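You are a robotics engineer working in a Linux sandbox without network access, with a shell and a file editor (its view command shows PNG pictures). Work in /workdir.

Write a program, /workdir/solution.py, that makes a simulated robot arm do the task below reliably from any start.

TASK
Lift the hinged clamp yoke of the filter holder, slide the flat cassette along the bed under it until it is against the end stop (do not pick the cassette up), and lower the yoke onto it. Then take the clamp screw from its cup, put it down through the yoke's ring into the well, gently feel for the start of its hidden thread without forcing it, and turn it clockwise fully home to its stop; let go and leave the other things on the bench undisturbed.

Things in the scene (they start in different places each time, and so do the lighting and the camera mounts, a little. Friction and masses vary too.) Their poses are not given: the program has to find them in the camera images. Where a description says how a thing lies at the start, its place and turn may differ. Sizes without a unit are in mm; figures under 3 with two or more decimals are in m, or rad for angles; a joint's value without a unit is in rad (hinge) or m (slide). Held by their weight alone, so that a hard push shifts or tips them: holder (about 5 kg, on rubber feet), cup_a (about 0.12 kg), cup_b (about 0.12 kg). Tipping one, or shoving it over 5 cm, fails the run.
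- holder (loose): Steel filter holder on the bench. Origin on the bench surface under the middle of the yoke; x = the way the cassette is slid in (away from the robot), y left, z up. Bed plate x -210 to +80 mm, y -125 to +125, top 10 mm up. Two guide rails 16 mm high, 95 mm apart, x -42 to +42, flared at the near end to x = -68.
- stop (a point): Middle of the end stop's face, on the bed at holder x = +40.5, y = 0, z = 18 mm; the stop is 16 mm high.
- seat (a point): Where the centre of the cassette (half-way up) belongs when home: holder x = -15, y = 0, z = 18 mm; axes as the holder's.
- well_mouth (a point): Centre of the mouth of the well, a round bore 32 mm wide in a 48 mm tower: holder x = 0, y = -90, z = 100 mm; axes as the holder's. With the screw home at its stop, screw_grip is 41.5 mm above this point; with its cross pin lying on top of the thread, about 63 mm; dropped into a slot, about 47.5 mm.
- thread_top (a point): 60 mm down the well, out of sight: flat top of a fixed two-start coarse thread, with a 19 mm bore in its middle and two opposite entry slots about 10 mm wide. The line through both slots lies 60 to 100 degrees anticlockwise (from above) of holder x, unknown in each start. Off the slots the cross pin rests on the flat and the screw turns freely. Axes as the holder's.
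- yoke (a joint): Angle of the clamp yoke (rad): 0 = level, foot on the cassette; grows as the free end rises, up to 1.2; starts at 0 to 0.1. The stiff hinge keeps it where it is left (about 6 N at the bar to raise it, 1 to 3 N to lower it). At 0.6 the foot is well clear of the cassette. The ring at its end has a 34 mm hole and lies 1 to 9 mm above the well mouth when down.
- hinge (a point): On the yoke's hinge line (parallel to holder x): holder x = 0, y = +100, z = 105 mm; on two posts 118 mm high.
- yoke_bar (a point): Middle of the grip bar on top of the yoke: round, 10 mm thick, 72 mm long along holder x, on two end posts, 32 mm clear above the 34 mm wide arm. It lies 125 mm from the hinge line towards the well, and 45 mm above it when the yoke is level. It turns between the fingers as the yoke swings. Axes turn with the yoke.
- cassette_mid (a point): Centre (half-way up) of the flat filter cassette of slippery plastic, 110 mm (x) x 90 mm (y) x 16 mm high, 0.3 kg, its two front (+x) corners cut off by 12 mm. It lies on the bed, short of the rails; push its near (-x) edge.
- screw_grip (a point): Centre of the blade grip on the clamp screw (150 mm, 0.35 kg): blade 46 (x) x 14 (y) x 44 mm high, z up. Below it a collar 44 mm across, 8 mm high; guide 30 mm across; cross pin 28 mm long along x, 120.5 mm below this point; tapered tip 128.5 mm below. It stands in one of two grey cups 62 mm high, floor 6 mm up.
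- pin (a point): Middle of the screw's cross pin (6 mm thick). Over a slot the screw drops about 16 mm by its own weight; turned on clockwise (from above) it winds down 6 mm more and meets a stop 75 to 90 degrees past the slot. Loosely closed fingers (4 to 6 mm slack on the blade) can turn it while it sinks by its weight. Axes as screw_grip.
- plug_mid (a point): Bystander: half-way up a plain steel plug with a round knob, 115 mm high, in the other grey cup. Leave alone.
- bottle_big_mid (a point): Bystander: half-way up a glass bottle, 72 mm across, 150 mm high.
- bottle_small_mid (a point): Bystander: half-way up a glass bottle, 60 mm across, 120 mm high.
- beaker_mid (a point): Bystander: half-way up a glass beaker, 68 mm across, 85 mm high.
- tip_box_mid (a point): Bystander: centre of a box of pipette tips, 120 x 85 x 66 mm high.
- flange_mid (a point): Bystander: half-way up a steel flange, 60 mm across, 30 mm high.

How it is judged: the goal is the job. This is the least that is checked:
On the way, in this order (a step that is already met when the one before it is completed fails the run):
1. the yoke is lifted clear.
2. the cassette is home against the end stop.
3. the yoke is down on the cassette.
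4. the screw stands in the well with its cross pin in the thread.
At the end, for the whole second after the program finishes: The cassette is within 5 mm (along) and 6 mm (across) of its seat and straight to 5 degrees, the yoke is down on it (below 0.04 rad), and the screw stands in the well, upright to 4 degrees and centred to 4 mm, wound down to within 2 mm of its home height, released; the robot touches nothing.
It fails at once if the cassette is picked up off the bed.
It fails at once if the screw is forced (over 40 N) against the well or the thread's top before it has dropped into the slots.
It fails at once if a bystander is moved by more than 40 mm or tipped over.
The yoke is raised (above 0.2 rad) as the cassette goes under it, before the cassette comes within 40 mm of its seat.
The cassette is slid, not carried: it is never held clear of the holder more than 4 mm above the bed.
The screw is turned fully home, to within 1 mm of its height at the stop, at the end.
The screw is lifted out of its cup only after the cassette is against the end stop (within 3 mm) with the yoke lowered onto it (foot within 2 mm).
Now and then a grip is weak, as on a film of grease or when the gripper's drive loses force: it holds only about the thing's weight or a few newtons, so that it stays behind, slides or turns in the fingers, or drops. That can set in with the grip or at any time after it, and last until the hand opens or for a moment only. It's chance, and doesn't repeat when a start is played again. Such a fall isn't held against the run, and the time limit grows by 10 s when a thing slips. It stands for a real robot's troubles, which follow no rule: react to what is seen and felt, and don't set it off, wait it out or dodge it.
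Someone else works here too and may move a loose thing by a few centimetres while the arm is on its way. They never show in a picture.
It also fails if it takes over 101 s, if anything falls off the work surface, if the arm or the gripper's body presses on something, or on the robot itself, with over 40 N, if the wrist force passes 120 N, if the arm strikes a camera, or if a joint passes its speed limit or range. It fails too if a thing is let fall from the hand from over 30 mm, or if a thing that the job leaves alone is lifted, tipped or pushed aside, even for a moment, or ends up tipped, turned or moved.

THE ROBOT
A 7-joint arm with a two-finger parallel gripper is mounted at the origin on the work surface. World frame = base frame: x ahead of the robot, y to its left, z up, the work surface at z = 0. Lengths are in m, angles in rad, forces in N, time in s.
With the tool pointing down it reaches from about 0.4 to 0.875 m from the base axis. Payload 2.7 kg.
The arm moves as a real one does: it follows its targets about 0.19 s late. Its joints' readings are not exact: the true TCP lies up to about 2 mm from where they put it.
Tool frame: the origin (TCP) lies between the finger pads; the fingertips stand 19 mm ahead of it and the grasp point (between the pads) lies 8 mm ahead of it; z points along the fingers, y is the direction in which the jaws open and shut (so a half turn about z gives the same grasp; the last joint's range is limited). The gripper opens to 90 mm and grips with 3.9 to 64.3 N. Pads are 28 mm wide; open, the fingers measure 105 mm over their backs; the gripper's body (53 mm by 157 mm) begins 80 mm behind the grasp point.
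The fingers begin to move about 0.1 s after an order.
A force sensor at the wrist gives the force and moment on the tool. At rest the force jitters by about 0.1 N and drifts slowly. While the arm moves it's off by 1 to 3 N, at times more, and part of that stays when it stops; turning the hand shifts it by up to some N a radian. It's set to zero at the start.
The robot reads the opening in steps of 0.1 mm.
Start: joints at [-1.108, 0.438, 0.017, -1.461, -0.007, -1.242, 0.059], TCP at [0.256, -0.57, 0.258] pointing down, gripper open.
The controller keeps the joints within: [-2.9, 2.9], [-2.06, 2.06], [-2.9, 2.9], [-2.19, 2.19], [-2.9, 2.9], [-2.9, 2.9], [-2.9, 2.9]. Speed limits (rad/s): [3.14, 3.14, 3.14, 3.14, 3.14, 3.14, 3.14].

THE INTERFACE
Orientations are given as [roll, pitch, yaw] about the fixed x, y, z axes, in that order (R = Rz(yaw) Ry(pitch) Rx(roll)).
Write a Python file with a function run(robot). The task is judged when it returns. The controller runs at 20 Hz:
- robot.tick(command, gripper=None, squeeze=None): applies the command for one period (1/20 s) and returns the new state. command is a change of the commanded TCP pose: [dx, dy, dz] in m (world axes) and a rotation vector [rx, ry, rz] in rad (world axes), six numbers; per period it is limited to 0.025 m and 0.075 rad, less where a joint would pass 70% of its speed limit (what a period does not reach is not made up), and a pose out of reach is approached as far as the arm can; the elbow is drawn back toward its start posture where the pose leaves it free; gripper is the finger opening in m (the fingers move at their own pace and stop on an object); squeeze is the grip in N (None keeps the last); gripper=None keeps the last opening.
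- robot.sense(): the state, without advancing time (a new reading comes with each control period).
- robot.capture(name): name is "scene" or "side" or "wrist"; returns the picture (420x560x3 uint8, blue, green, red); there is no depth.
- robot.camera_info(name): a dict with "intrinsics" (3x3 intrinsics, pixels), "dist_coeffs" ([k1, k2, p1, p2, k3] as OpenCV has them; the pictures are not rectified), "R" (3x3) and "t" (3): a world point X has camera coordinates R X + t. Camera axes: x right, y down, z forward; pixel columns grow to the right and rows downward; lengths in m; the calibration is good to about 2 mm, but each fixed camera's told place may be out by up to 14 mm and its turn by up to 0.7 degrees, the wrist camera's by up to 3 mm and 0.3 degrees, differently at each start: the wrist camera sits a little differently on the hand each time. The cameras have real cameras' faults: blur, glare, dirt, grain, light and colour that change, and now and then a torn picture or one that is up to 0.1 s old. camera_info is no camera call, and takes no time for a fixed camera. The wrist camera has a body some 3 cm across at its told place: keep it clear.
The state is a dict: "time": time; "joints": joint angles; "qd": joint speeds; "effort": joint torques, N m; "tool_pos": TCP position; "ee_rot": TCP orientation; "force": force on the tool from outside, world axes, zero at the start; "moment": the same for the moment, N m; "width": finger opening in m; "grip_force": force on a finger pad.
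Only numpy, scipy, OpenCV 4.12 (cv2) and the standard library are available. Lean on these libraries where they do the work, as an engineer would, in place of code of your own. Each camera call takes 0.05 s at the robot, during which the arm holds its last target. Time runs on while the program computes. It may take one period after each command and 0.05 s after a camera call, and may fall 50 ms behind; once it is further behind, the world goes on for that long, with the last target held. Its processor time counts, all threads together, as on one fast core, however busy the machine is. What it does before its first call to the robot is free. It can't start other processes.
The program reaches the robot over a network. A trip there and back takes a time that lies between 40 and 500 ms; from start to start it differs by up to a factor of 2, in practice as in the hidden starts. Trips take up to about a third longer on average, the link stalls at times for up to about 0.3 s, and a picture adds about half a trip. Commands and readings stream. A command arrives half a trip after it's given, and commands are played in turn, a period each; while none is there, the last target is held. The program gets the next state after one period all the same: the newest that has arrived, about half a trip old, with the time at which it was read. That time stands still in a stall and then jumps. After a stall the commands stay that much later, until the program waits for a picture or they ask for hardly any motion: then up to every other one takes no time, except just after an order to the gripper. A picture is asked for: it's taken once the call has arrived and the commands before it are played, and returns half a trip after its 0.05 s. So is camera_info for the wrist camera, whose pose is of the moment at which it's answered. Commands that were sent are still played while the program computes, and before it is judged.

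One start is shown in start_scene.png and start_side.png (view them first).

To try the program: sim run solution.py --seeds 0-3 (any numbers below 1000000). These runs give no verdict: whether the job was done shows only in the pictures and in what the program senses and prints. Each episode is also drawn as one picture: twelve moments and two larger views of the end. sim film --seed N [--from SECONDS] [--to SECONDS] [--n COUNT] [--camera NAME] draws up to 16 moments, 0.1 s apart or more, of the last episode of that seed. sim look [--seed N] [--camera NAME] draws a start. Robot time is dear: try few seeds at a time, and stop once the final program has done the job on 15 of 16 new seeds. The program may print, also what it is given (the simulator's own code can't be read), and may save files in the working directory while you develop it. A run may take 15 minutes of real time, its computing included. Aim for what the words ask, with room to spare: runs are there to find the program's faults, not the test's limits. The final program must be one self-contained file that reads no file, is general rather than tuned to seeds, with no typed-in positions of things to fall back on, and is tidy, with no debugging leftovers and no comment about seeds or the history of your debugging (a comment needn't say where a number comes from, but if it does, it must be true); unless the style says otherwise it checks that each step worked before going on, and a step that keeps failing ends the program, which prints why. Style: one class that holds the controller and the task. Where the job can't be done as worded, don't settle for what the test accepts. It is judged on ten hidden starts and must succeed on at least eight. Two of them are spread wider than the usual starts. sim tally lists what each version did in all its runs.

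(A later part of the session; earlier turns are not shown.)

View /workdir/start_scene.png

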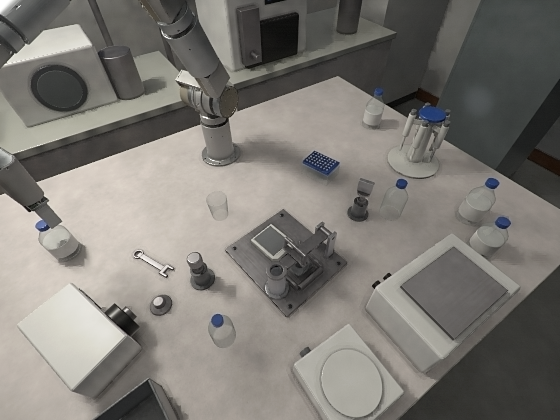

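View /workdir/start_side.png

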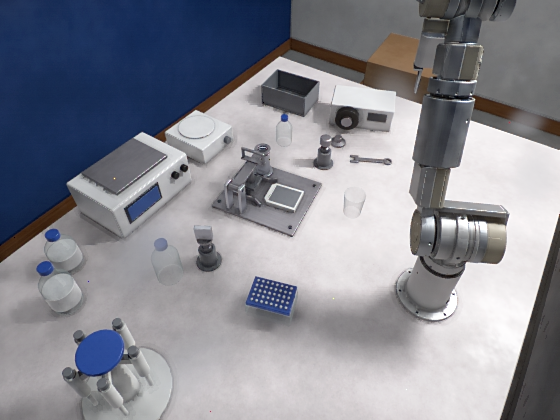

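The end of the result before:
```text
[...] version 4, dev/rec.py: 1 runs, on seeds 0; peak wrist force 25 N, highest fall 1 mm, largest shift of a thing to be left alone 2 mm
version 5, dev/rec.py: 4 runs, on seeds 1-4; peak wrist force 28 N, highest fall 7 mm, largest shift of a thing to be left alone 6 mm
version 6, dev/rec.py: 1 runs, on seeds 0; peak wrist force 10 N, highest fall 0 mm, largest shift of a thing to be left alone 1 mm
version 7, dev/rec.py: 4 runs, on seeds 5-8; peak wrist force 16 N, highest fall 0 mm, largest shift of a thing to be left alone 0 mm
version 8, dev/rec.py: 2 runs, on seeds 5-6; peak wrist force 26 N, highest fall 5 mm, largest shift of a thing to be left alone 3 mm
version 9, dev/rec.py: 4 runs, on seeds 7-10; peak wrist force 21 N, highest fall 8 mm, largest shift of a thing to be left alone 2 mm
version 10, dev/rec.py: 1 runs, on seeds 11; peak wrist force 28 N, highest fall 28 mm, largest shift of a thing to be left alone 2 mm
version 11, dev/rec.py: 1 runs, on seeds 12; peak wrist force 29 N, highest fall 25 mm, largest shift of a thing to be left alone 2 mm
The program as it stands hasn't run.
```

```bash
cd /workdir && export OPENBLAS_NUM_THREADS=1; sed -n 1000,1010p solution.py; cat dev/rv.py; cd dev; python audit.py 13 14 15 16 17 18
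```

```text
        raise RuntimeError("the screw will not wind home")


def run(robot):
    task = FilterClampTask(robot)
    try:
        task.run()
    except RuntimeError as problem:
        task.say(f"stopped: {problem}")
import sys,pickle; sys.path.insert(0,'/workdir')
import solution as S
from solution import *
np.set_printoptions(precision=4,suppress=True,linewidth=200)
def load(n): return pickle.load(open(f'/workdir/dev/d/r{n:03d}.pkl','rb'))
def mk(r):
    v=make_view(r['picture'],r['K'],r['dist']); v.from_world=r['from_world']; v.tool=r['tool']; v.rec=r
    if r['camera'] is not None: v.occluders=[(gripper(2*round(r['state']['width']*500)),np.linalg.inv(r['camera']))]
    return v
def draw(v,placed,f=2,crop=None,text=''):
    r=v.rec; im=cv2.resize(cv2.undistort(r['picture'],r['K'],r['dist']),None,fx=f,fy=f,interpolation=cv2.INTER_CUBIC)
    cols=[(0,0,255),(0,200,0),(255,0,0),(255,0,255),(0,160,255),(255,255,0),(0,255,255)]*5
    placed=[(m,v.from_world@T) for m,T in placed]
    if placed:
      for k,((m,T),e) in enumerate(zip(placed,visible_edges(v,placed))):
        for p in project(v,apply(T,e[:,:3])): cv2.circle(im,tuple(int(round(c*16)) for c in (p+.5)*f-.5),16 if f>2 else 10,cols[k],-1,cv2.LINE_AA,4)
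    if crop is not None: im=im[int(crop[2]*f):int(crop[3]*f),int(crop[0]*f):int(crop[1]*f)].copy()
    cv2.putText(im,text,(4,16),0,.55,(0,255,255),2); return im
def sheet(ims,n,path='/workdir/pics/a.png'):
    ims=list(ims); h=max(i.shape[0] for i in ims); w=max(i.shape[1] for i in ims)
    ims=[cv2.copyMakeBorder(i,0,h-i.shape[0],0,w-i.shape[1],cv2.BORDER_CONSTANT) for i in ims]
    ims+=[ims[0]*0]*(-len(ims)%n)
    cv2.imwrite(path,np.vstack([np.hstack(ims[i:i+n]) for i in range(0,len(ims),n)]))
def fitted(r):
    out={}
    for pl,x,s in r['fits']:
        for (n,T),q in zip(pl,s):
            if n in('HAND','PLUG'):continue
            key=(n,)+(tuple(np.round(T[:2,3]/.1)) if n in('CUP','SCREW') else ())
            if key not in out or q>out[key][1]: out[key]=(T,q)
    if ('BASE',) in out: out.pop(('BED',),None)
    return [(getattr(S,k[0]),T) for k,(T,q) in out.items()]
def trace(R,t0,t1,every=1):
    for q,o,s in R['log'][::every]:
        if t0<=s['time']<=t1: print(f"{s['time']:.2f} cmd",(q[:3]*1000).round(1),f"{np.degrees(q[5]):.1f} err",((s['tool_pos']-q[:3])*1000).round(1),'F',s['force'].round(1),'M',s['moment'].round(2),f"w {s['width']*1000:.1f} g {s['grip_force']:.1f} q4 {s['joints'][3]:.2f} q7 {s['joints'][6]:.2f}")
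if __name__=='__main__':
    R=load(int(sys.argv[1]))
    if len(sys.argv)>2 and sys.argv[2]=='t': trace(R,float(sys.argv[3]),float(sys.argv[4]),int(sys.argv[5]) if len(sys.argv)>5 else 1)
    else:
        idx=[int(a) for a in sys.argv[2:]] or range(2,len(R['views']))
        f=1 if len(idx)>9 else 1.5 if len(idx)>4 else 2
        sheet([draw(mk(R['views'][i]),fitted(R['views'][i]),f,(40,520,0,350),f"{i} t={R['views'][i]['state']['time']:.1f}") for i in idx],4 if f==1 else 3 if f==1.5 else 2)
13 10-12s:18N 33-36s:18N 44-54s:50N | holder [ 0.557 -0.097] [3. 3.] cup [ 0.567 -0.33 ] [0, 0] peak 18N at 36.6 q4 -2.12 q7 2.84 []
14 10-12s:18N 31-35s:18N 44-54s:50N | holder [ 0.674 -0.083] [4. 3.] cup [0.562 0.378] [4, 4] peak 17N at 34.7 q4 -2.00 q7 2.76 []
15 10-12s:18N 33-36s:18N 44-55s:50N | holder [0.562 0.046] [3. 3.] cup [0.461 0.376] [1, 1] peak 17N at 11.8 q4 -2.13 q7 2.84 []
16 10-12s:18N 32-36s:18N 45-55s:50N | holder [0.634 0.138] [3. 3.] cup [ 0.477 -0.43 ] [0, 0] peak 22N at 32.6 q4 -2.15 q7 2.72 []
17 10-12s:3N 32-36s:18N 53-63s:50N | holder [ 0.626 -0.046] [4. 3.] cup [0.46  0.263] [659, 659, 659, 658] peak 29N at 36.3 q4 -2.14 q7 2.72 ['no firm hold of the screw; trying again']
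18 11-13s:18N 36-40s:18N 50-53s:50N | holder [0.599 0.097] [4. 2.] cup [ 0.412 -0.36 ] [4, 5, 10, 4, 4, 9, 4, 4, 10, 4, 4, 4, 4, 4] peak 30N at 40.1 q4 -2.15 q7 2.74 []
```

```bash
cd /workdir/dev && export OPENBLAS_NUM_THREADS=1; python rv.py 18 t 47.5 53.2 2 | cut -c1-150; echo; python rv.py 18 t 38.8 41 | cut -c1-150
```

```text
47.53 cmd [ 415.2 -357.   197.5] 14.6 err [ 1.7  2.1 -0.3] F [-0.5 -0.1  0.5] M [ 0.02 -0.02  0.02] w 50.0 g 0.0 q4 -1.72 q7 -0.95
48.09 cmd [ 415.2 -357.   197.1] 14.6 err [-0.3 -0.  -1. ] F [-0.4  0.2  0.5] M [ 0.02 -0.03  0.02] w 50.0 g 0.0 q4 -1.73 q7 -0.94
48.16 cmd [ 415.4 -357.   194.2] 15.2 err [-0.5 -0.   1.9] F [-0.4 -0.1  0.5] M [ 0.03 -0.03  0.02] w 50.0 g 0.0 q4 -1.73 q7 -0.94
48.30 cmd [ 415.7 -357.   187.3] 15.8 err [-0.7 -0.1  9.4] F [-0.4  0.2  0.3] M [ 0.01 -0.03  0.02] w 50.0 g 0.0 q4 -1.73 q7 -0.94
48.39 cmd [ 415.7 -357.   179.3] 15.9 err [-0.6 -0.2 17.6] F [-0.3  0.2  0.8] M [ 0.01 -0.03  0.02] w 50.0 g 0.0 q4 -1.73 q7 -0.94
48.47 cmd [ 415.7 -357.   171.3] 15.9 err [-0.3 -0.4 24.8] F [ 0.  -0.2  0.3] M [ 0.01 -0.01  0.01] w 50.0 g 0.0 q4 -1.73 q7 -0.95
48.57 cmd [ 415.7 -357.   163.3] 15.9 err [ 0.2 -0.5 30.6] F [-0.3  0.1  0.8] M [ 0.03 -0.02  0.02] w 50.0 g 0.0 q4 -1.73 q7 -0.96
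48.66 cmd [ 415.7 -357.   155.3] 15.9 err [ 0.5 -0.6 34.4] F [-0.5  0.   0.5] M [ 0.02 -0.01  0.01] w 50.0 g 0.0 q4 -1.74 q7 -0.96
48.79 cmd [ 415.7 -357.   147.3] 15.9 err [ 0.2 -0.5 31.2] F [0.1 0.2 0.4] M [ 0.01 -0.01  0.01] w 50.0 g 0.0 q4 -1.75 q7 -0.96
48.89 cmd [ 415.7 -357.   140.6] 15.9 err [-0.  -0.4 28.7] F [-0.3  0.1  0.5] M [ 0.03 -0.02  0.01] w 50.0 g 0.0 q4 -1.76 q7 -0.96
48.98 cmd [ 415.7 -357.   137.9] 15.9 err [-0.1 -0.5 24.1] F [-0.6  0.2  0.3] M [ 0.02 -0.02  0.03] w 50.0 g 0.0 q4 -1.77 q7 -0.97
49.07 cmd [ 415.7 -357.   137.7] 15.9 err [-0.2 -0.5 16.6] F [-0.4  0.3 -0. ] M [ 0.02 -0.    0.01] w 50.0 g 0.0 q4 -1.78 q7 -0.97
49.20 cmd [ 415.7 -357.   137.7] 15.9 err [-0.5 -0.4  7. ] F [-0.   0.1 -0.4] M [ 0.01 -0.02  0.02] w 50.0 g 0.0 q4 -1.79 q7 -0.97
49.26 cmd [ 415.7 -357.   137.7] 15.9 err [-0.5 -0.4  4.3] F [-0.  -0.1  0.2] M [ 0.03 -0.02  0.01] w 50.0 g 0.0 q4 -1.79 q7 -0.97
49.40 cmd [ 415.7 -357.   137.7] 15.9 err [-0.3 -0.4  1.4] F [-0.3  0.4  0.4] M [ 0.01 -0.02  0.01] w 50.0 g 0.0 q4 -1.79 q7 -0.97
49.42 cmd [ 415.7 -357.   137.7] 15.9 err [-0.3 -0.3  1.3] F [-0.1  0.4  0.5] M [ 0.01 -0.02  0.01] w 50.0 g 0.0 q4 -1.79 q7 -0.97
49.59 cmd [ 415.7 -357.   137.7] 15.9 err [ 0.  -0.2  0.8] F [-0.4  0.4  0.2] M [-0.   -0.02  0.01] w 44.3 g 0.0 q4 -1.79 q7 -0.97
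49.68 cmd [ 415.7 -357.   137.7] 15.9 err [ 0.1 -0.1  0.7] F [-0.4  0.5  0.5] M [ 0.   -0.02  0.01] w 34.1 g 0.0 q4 -1.79 q7 -0.97
49.79 cmd [ 415.7 -357.   137.7] 15.9 err [0.1 0.  0.6] F [-0.3  0.3  0.6] M [ 0.01 -0.02  0.02] w 21.2 g 0.0 q4 -1.79 q7 -0.96
49.89 cmd [ 415.7 -357.   137.7] 15.9 err [ 0.2 -0.   0.5] F [-0.6 -0.1  1.1] M [-0.11  0.06  0.02] w 13.8 g 50.0 q4 -1.79 q7 -0.96
49.97 cmd [ 415.7 -357.   137.7] 15.9 err [ 0.2 -0.1  0.5] F [-0.6  0.2  2.1] M [ 0.07 -0.01  0.02] w 13.8 g 50.0 q4 -1.79 q7 -0.96
50.10 cmd [ 415.7 -357.   138.4] 15.9 err [ 0.3 -0.2 -0.2] F [-0.9  0.9  3.5] M [0.23 0.13 0.01] w 13.8 g 50.0 q4 -1.79 q7 -0.96
50.19 cmd [ 415.7 -357.   139.8] 15.9 err [ 0.3 -0.2 -1.7] F [-0.9  1.3  4.6] M [0.35 0.19 0.01] w 13.8 g 50.0 q4 -1.79 q7 -0.96
50.29 cmd [ 415.7 -357.   141.2] 15.9 err [ 0.3 -0.3 -3.1] F [-0.7  1.6  8.3] M [0.41 0.08 0.01] w 13.8 g 50.0 q4 -1.79 q7 -0.96
50.39 cmd [ 415.7 -357.   142.6] 15.9 err [ 0.4 -0.3 -4.5] F [-0.9  1.8  9.5] M [0.49 0.15 0.02] w 13.8 g 50.0 q4 -1.79 q7 -0.96
50.46 cmd [ 415.7 -357.   144. ] 15.9 err [ 0.4 -0.3 -6. ] F [-1.1  2.  10.2] M [0.56 0.19 0.01] w 13.8 g 50.0 q4 -1.79 q7 -0.96
50.46 cmd [ 415.7 -357.   145.4] 15.9 err [ 0.4 -0.3 -7.4] F [-1.1  2.  10.2] M [0.56 0.19 0.01] w 13.8 g 50.0 q4 -1.79 q7 -0.96
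50.70 cmd [ 415.7 -357.   146.8] 15.9 err [ 0.4 -0.2 -8.7] F [-0.4  1.2  8. ] M [ 0.35 -0.11  0.02] w 13.8 g 50.0 q4 -1.79 q7 -0.96
50.79 cmd [ 415.7 -357.   148.1] 15.9 err [ 0.2 -0.  -9.9] F [ 0.7 -0.4  0.5] M [-0.13 -0.47  0.02] w 13.8 g 50.0 q4 -1.79 q7 -0.96
50.89 cmd [ 415.7 -357.   148.7] 15.9 err [-1.2  1.  -9.8] F [-0.3  0.1 -3.3] M [-0.06 -0.14  0.03] w 13.8 g 50.0 q4 -1.79 q7 -0.96
51.00 cmd [ 415.7 -357.   149.2] 15.9 err [-2.1  1.4 -8.1] F [ 0.1 -0.1 -3.3] M [-0.09 -0.16  0.02] w 13.8 g 50.0 q4 -1.79 q7 -0.96
51.08 cmd [ 415.7 -357.   152. ] 15.9 err [-2.6  1.7 -9.2] F [-0.2 -0.5 -3.9] M [-0.08 -0.12  0.01] w 13.8 g 50.0 q4 -1.79 q7 -0.96
51.20 cmd [ 415.7 -357.   158.2] 15.9 err [ -1.9   1.1 -12. ] F [-0.4  0.  -3. ] M [ 0.01 -0.01  0.01] w 13.8 g 50.0 q4 -1.79 q7 -0.96
51.29 cmd [ 415.7 -357.   166.7] 15.9 err [ -1.    0.5 -18.7] F [-0.3 -0.3 -2.6] M [ 0.02 -0.03  0.01] w 13.8 g 50.0 q4 -1.79 q7 -0.96
51.40 cmd [ 415.7 -357.   174.8] 15.9 err [ -0.6   0.3 -25.2] F [-0.3  0.4 -3.2] M [ 0.   -0.02  0.02] w 13.8 g 50.0 q4 -1.79 q7 -0.96
51.49 cmd [ 415.7 -357.   180.2] 15.9 err [ -0.6   0.3 -28.1] F [-0.4  0.3 -3.4] M [ 0.   -0.01  0.01] w 13.8 g 50.0 q4 -1.78 q7 -0.96
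51.59 cmd [ 415.7 -357.   182.4] 15.9 err [ -0.5   0.1 -24.9] F [-1.1  0.4 -3.4] M [0.01 0.03 0.01] w 13.8 g 50.0 q4 -1.78 q7 -0.95
51.70 cmd [ 415.7 -357.   182.7] 15.9 err [ -0.4  -0.1 -17.2] F [-1.1 -0.2 -3.4] M [0.   0.16 0.02] w 13.8 g 50.0 q4 -1.77 q7 -0.95
51.79 cmd [ 415.7 -357.   182.7] 15.9 err [ -0.3  -0.3 -10.2] F [-1.1 -0.4 -3.1] M [0.04 0.16 0.02] w 13.8 g 50.0 q4 -1.76 q7 -0.95
51.88 cmd [ 415.7 -357.   182.7] 15.9 err [-0.  -0.4 -4.7] F [-0.6 -0.2 -3. ] M [0.01 0.17 0.01] w 13.8 g 50.0 q4 -1.76 q7 -0.95
52.00 cmd [ 415.7 -357.   182.7] 15.9 err [ 0.1 -0.4 -1. ] F [-0.8  0.1 -3.4] M [-0.    0.14  0.01] w 13.8 g 50.0 q4 -1.75 q7 -0.95
52.09 cmd [ 415.7 -357.   182.7] 15.9 err [ 0.  -0.3  0. ] F [-0.7  0.3 -3.4] M [-0.02  0.1   0.01] w 13.8 g 50.0 q4 -1.75 q7 -0.95
52.51 cmd [ 415.7 -357.   183. ] 15.9 err [-0.  -0.2  0.3] F [-0.6  0.3 -3.7] M [-0.    0.03  0.01] w 13.8 g 50.0 q4 -1.75 q7 -0.95
52.61 cmd [ 415.7 -357.   186. ] 15.9 err [-0.  -0.2 -2.7] F [-0.4  0.3 -3.6] M [0.   0.04 0.01] w 13.8 g 50.0 q4 -1.75 q7 -0.95
52.72 cmd [ 415.7 -357.   196.8] 15.9 err [ -0.   -0.2 -13.5] F [-0.5  0.3 -3.5] M [0.01 0.03 0.01] w 13.8 g 50.0 q4 -1.75 q7 -0.95
52.81 cmd [ 415.7 -357.   218. ] 15.9 err [  0.3  -0.4 -34. ] F [-0.1 -0.  -0.2] M [-0.02 -0.03  0.02] w 16.2 g 0.0 q4 -1.75 q7 -0.95
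52.92 cmd [ 415.8 -356.9  246.9] 16.0 err [  0.1  -0.3 -60.4] F [-0.5 -0.2 -0.5] M [ 0.03 -0.03  0.01] w 17.0 g 0.0 q4 -1.75 q7 -0.95
53.00 cmd [ 416.7 -355.   276.5] 16.5 err [ -1.4  -2.1 -84.5] F [-0.4 -0.1 -0.4] M [ 0.04 -0.02  0.01] w 17.0 g 0.0 q4 -1.74 q7 -0.95
53.12 cmd [ 420.6 -346.9  299.6] 18.6 err [ -5.3 -10.1 -88.5] F [ 0.1  0.2 -0.7] M [-0.   -0.03  0.02] w 17.0 g 0.0 q4 -1.72 q7 -0.95

38.83 cmd [598.4  77.2 155.6] -6.8 err [ 0.4 -1.3  4.5] F [-0.  -5.   4.4] M [-0.89 -0.19  0.09] w 9.6 g 18.0 q4 -1.63 q7 0.28
38.87 cmd [598.3  77.  155.3] -6.8 err [ 0.5 -1.2  4.5] F [-0.1 -5.9  4.6] M [-0.99 -0.2   0.09] w 9.6 g 18.0 q4 -1.63 q7 0.28
38.92 cmd [598.3  76.7 155.1] -6.8 err [ 0.5 -1.1  4.4] F [-0.2 -6.   4.8] M [-1.02 -0.19  0.08] w 9.6 g 18.0 q4 -1.63 q7 0.28
38.98 cmd [598.3  76.5 154.8] -6.8 err [ 0.5 -1.   4.2] F [ 0.  -5.8  4.8] M [-1.02 -0.21  0.09] w 9.6 g 18.0 q4 -1.63 q7 0.28
39.04 cmd [598.2  76.2 154.5] -6.8 err [ 0.5 -0.9  4. ] F [ 0.  -5.9  5. ] M [-1.   -0.2   0.09] w 9.6 g 18.0 q4 -1.63 q7 0.28
39.08 cmd [598.2  76.  154.2] -6.8 err [ 0.5 -0.7  4.1] F [ 0.1 -5.7  4.6] M [-1.03 -0.19  0.09] w 9.6 g 18.0 q4 -1.63 q7 0.28
39.13 cmd [598.2  75.7 153.9] -6.8 err [ 0.5 -0.6  4. ] F [-0.  -5.6  4.7] M [-1.02 -0.2   0.08] w 9.6 g 18.0 q4 -1.63 q7 0.28
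39.17 cmd [598.2  75.5 153.6] -6.8 err [ 0.6 -0.5  4. ] F [ 0.1 -5.6  5.1] M [-1.01 -0.2   0.08] w 9.6 g 18.0 q4 -1.63 q7 0.28
39.23 cmd [598.1  75.2 153.4] -6.8 err [ 0.6 -0.4  4. ] F [ 0.1 -5.7  4.6] M [-1.02 -0.21  0.09] w 9.6 g 18.0 q4 -1.63 q7 0.28
39.29 cmd [598.1  75.  153.1] -6.8 err [ 0.6 -0.3  3.8] F [ 0.3 -5.6  4.8] M [-0.99 -0.21  0.09] w 9.6 g 18.0 q4 -1.63 q7 0.28
39.34 cmd [598.1  74.7 152.8] -6.8 err [ 0.6 -0.1  3.8] F [ 0.2 -5.4  4.8] M [-0.97 -0.21  0.09] w 9.6 g 18.0 q4 -1.63 q7 0.28
39.38 cmd [598.   74.5 152.5] -6.8 err [ 0.6 -0.   3.8] F [ 0.3 -5.5  4.4] M [-0.95 -0.23  0.07] w 9.6 g 18.0 q4 -1.63 q7 0.28
39.43 cmd [598.   74.3 152.2] -6.8 err [0.7 0.1 3.8] F [ 0.3 -5.   4.5] M [-0.91 -0.23  0.09] w 9.6 g 18.0 q4 -1.64 q7 0.28
39.48 cmd [598.   74.  151.9] -6.8 err [0.6 0.2 3.8] F [ 0.4 -5.   4.5] M [-0.86 -0.24  0.09] w 9.6 g 18.0 q4 -1.64 q7 0.28
39.53 cmd [598.   73.8 151.6] -6.8 err [0.7 0.3 3.8] F [ 0.3 -4.7  4.2] M [-0.88 -0.27  0.1 ] w 9.6 g 18.0 q4 -1.64 q7 0.28
39.58 cmd [597.9  73.6 151.3] -6.8 err [0.7 0.5 3.8] F [ 0.7 -5.   4.1] M [-0.89 -0.28  0.09] w 9.6 g 18.0 q4 -1.64 q7 0.28
39.63 cmd [597.9  73.4 151. ] -6.8 err [0.7 0.6 3.9] F [ 0.3 -4.3  6.7] M [-0.81 -0.17  0.1 ] w 9.6 g 18.0 q4 -1.64 q7 0.28
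39.68 cmd [597.9  73.2 150.6] -6.8 err [0.7 0.8 4.1] F [-0.5 -4.3  9.2] M [-0.83 -0.03  0.09] w 9.6 g 18.0 q4 -1.64 q7 0.28
39.73 cmd [597.9  73.  150.3] -6.8 err [0.8 1.  4.4] F [-1.4 -3.8 11.4] M [-0.72  0.12  0.09] w 9.6 g 18.0 q4 -1.64 q7 0.28
39.78 cmd [597.8  72.7 150. ] -6.8 err [0.8 1.2 4.7] F [-2.1 -3.4 13.6] M [-0.65  0.27  0.08] w 9.6 g 18.0 q4 -1.64 q7 0.28
39.83 cmd [598.6  73.9 155.7] -6.8 err [ 0.  0. -1.] F [-2.8 -3.  15.8] M [-0.59  0.42  0.08] w 9.6 g 18.0 q4 -1.64 q7 0.28
39.88 cmd [598.6  73.9 155.7] -6.8 err [ 0.  -0.  -1.1] F [-3.5 -2.8 18. ] M [-0.53  0.56  0.07] w 9.6 g 18.0 q4 -1.64 q7 0.28
39.93 cmd [598.6  73.9 155.7] -6.8 err [ 0.1 -0.  -1.1] F [-4.3 -2.2 20.5] M [-0.45  0.71  0.07] w 9.6 g 18.0 q4 -1.64 q7 0.28
39.98 cmd [598.6  73.9 155.7] -6.8 err [ 0.1 -0.  -1.1] F [-5.  -1.9 22.5] M [-0.39  0.84  0.07] w 9.6 g 18.0 q4 -1.64 q7 0.28
40.04 cmd [598.6  73.9 155.7] -6.8 err [ 0.1 -0.  -1.2] F [-5.5 -1.5 24.9] M [-0.33  1.02  0.06] w 9.6 g 18.0 q4 -1.64 q7 0.28
40.08 cmd [598.6  73.9 155.7] -6.8 err [ 0.1 -0.1 -1.2] F [-6.3 -1.3 27. ] M [-0.25  1.14  0.05] w 9.6 g 18.0 q4 -1.64 q7 0.28
40.13 cmd [598.6  73.9 155.7] -6.8 err [ 0.1 -0.1 -1.2] F [-7.2 -0.9 29.4] M [-0.19  1.29  0.06] w 9.6 g 18.0 q4 -1.64 q7 0.28
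40.19 cmd [598.6  73.9 155.7] -6.8 err [ 0.2 -0.1 -1.4] F [-6.3 -0.4 26.2] M [-0.05  1.13  0.08] w 9.6 g 18.0 q4 -1.64 q7 0.28
40.22 cmd [598.6  73.9 155.7] -6.8 err [ 0.3 -0.1 -1.4] F [-6.7 -0.6 26.6] M [-0.13  1.19  0.08] w 9.6 g 18.0 q4 -1.64 q7 0.28
40.27 cmd [598.6  73.9 155.7] -6.8 err [ 0.3 -0.1 -1.4] F [-7.3 -1.3 26.4] M [-0.25  1.25  0.04] w 9.6 g 18.0 q4 -1.64 q7 0.28
40.32 cmd [598.6  73.9 155.7] -6.8 err [-0.1  0.2 -2.3] F [-1.8 -0.1 -1.9] M [0.01 0.08 0.02] w 11.4 g 0.0 q4 -1.64 q7 0.28
40.38 cmd [598.6  73.9 155.7] -6.8 err [-0.3  1.  -2.4] F [-0.8 -0.1 -0.2] M [ 0.01 -0.01  0.02] w 17.9 g 0.0 q4 -1.64 q7 0.28
40.44 cmd [598.6  73.9 155.7] -6.8 err [-0.3  1.4 -2.5] F [-0.6 -0.3 -0.5] M [ 0.03 -0.01  0.  ] w 24.4 g 0.0 q4 -1.64 q7 0.28
40.49 cmd [598.6  73.9 155.7] -6.8 err [-0.3  1.3 -2.5] F [-0.5 -0.4 -0.5] M [ 0.02 -0.01  0.01] w 30.4 g 0.0 q4 -1.64 q7 0.28
40.53 cmd [598.6  73.9 155.7] -6.8 err [-0.2  1.2 -2.5] F [-0.3 -0.5  0.3] M [ 0.03 -0.03  0.01] w 33.7 g 0.0 q4 -1.64 q7 0.28
40.57 cmd [598.6  73.9 155.7] -6.8 err [-0.3  1.1 -2.5] F [-0.1 -0.2  0. ] M [ 0.02 -0.06  0.02] w 34.8 g 0.0 q4 -1.64 q7 0.28
40.63 cmd [598.6  73.9 155.7] -6.8 err [-0.8  0.6 -2.5] F [-0.7 -0.2  0.4] M [ 0.02 -0.03  0.02] w 35.7 g 0.0 q4 -1.64 q7 0.28
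40.68 cmd [598.6  73.9 155.7] -6.8 err [-0.9  0.3 -2.5] F [-0.7  0.   0.1] M [ 0.01 -0.04  0.02] w 35.9 g 0.0 q4 -1.64 q7 0.28
40.74 cmd [598.6  73.9 155.7] -6.8 err [-1.1  0.1 -2.5] F [-0.6 -0.   0.2] M [ 0.   -0.03  0.02] w 36.0 g 0.0 q4 -1.64 q7 0.28
40.79 cmd [598.6  73.9 156. ] -6.8 err [-1.1 -0.1 -2.8] F [-0.5  0.1  0.3] M [ 0.   -0.03  0.02] w 36.0 g 0.0 q4 -1.64 q7 0.28
40.83 cmd [598.6  73.9 157.3] -6.8 err [-1.2 -0.1 -4.1] F [-0.7  0.1  0.1] M [ 0.   -0.04  0.02] w 36.0 g 0.0 q4 -1.64 q7 0.28
40.88 cmd [598.6  73.9 160.6] -6.8 err [-1.2 -0.2 -7.4] F [-0.4  0.2  0. ] M [-0.   -0.03  0.03] w 36.0 g 0.0 q4 -1.64 q7 0.28
40.93 cmd [598.6  73.9 166.6] -6.8 err [ -1.2  -0.2 -13.3] F [-0.8  0.3  0.1] M [-0.   -0.04  0.02] w 36.0 g 0.0 q4 -1.64 q7 0.28
40.94 cmd [598.6  73.9 175.6] -6.8 err [ -1.2  -0.2 -22.4] F [-0.6  0.4  0.2] M [-0.   -0.03  0.02] w 36.0 g 0.0 q4 -1.64 q7 0.28
```

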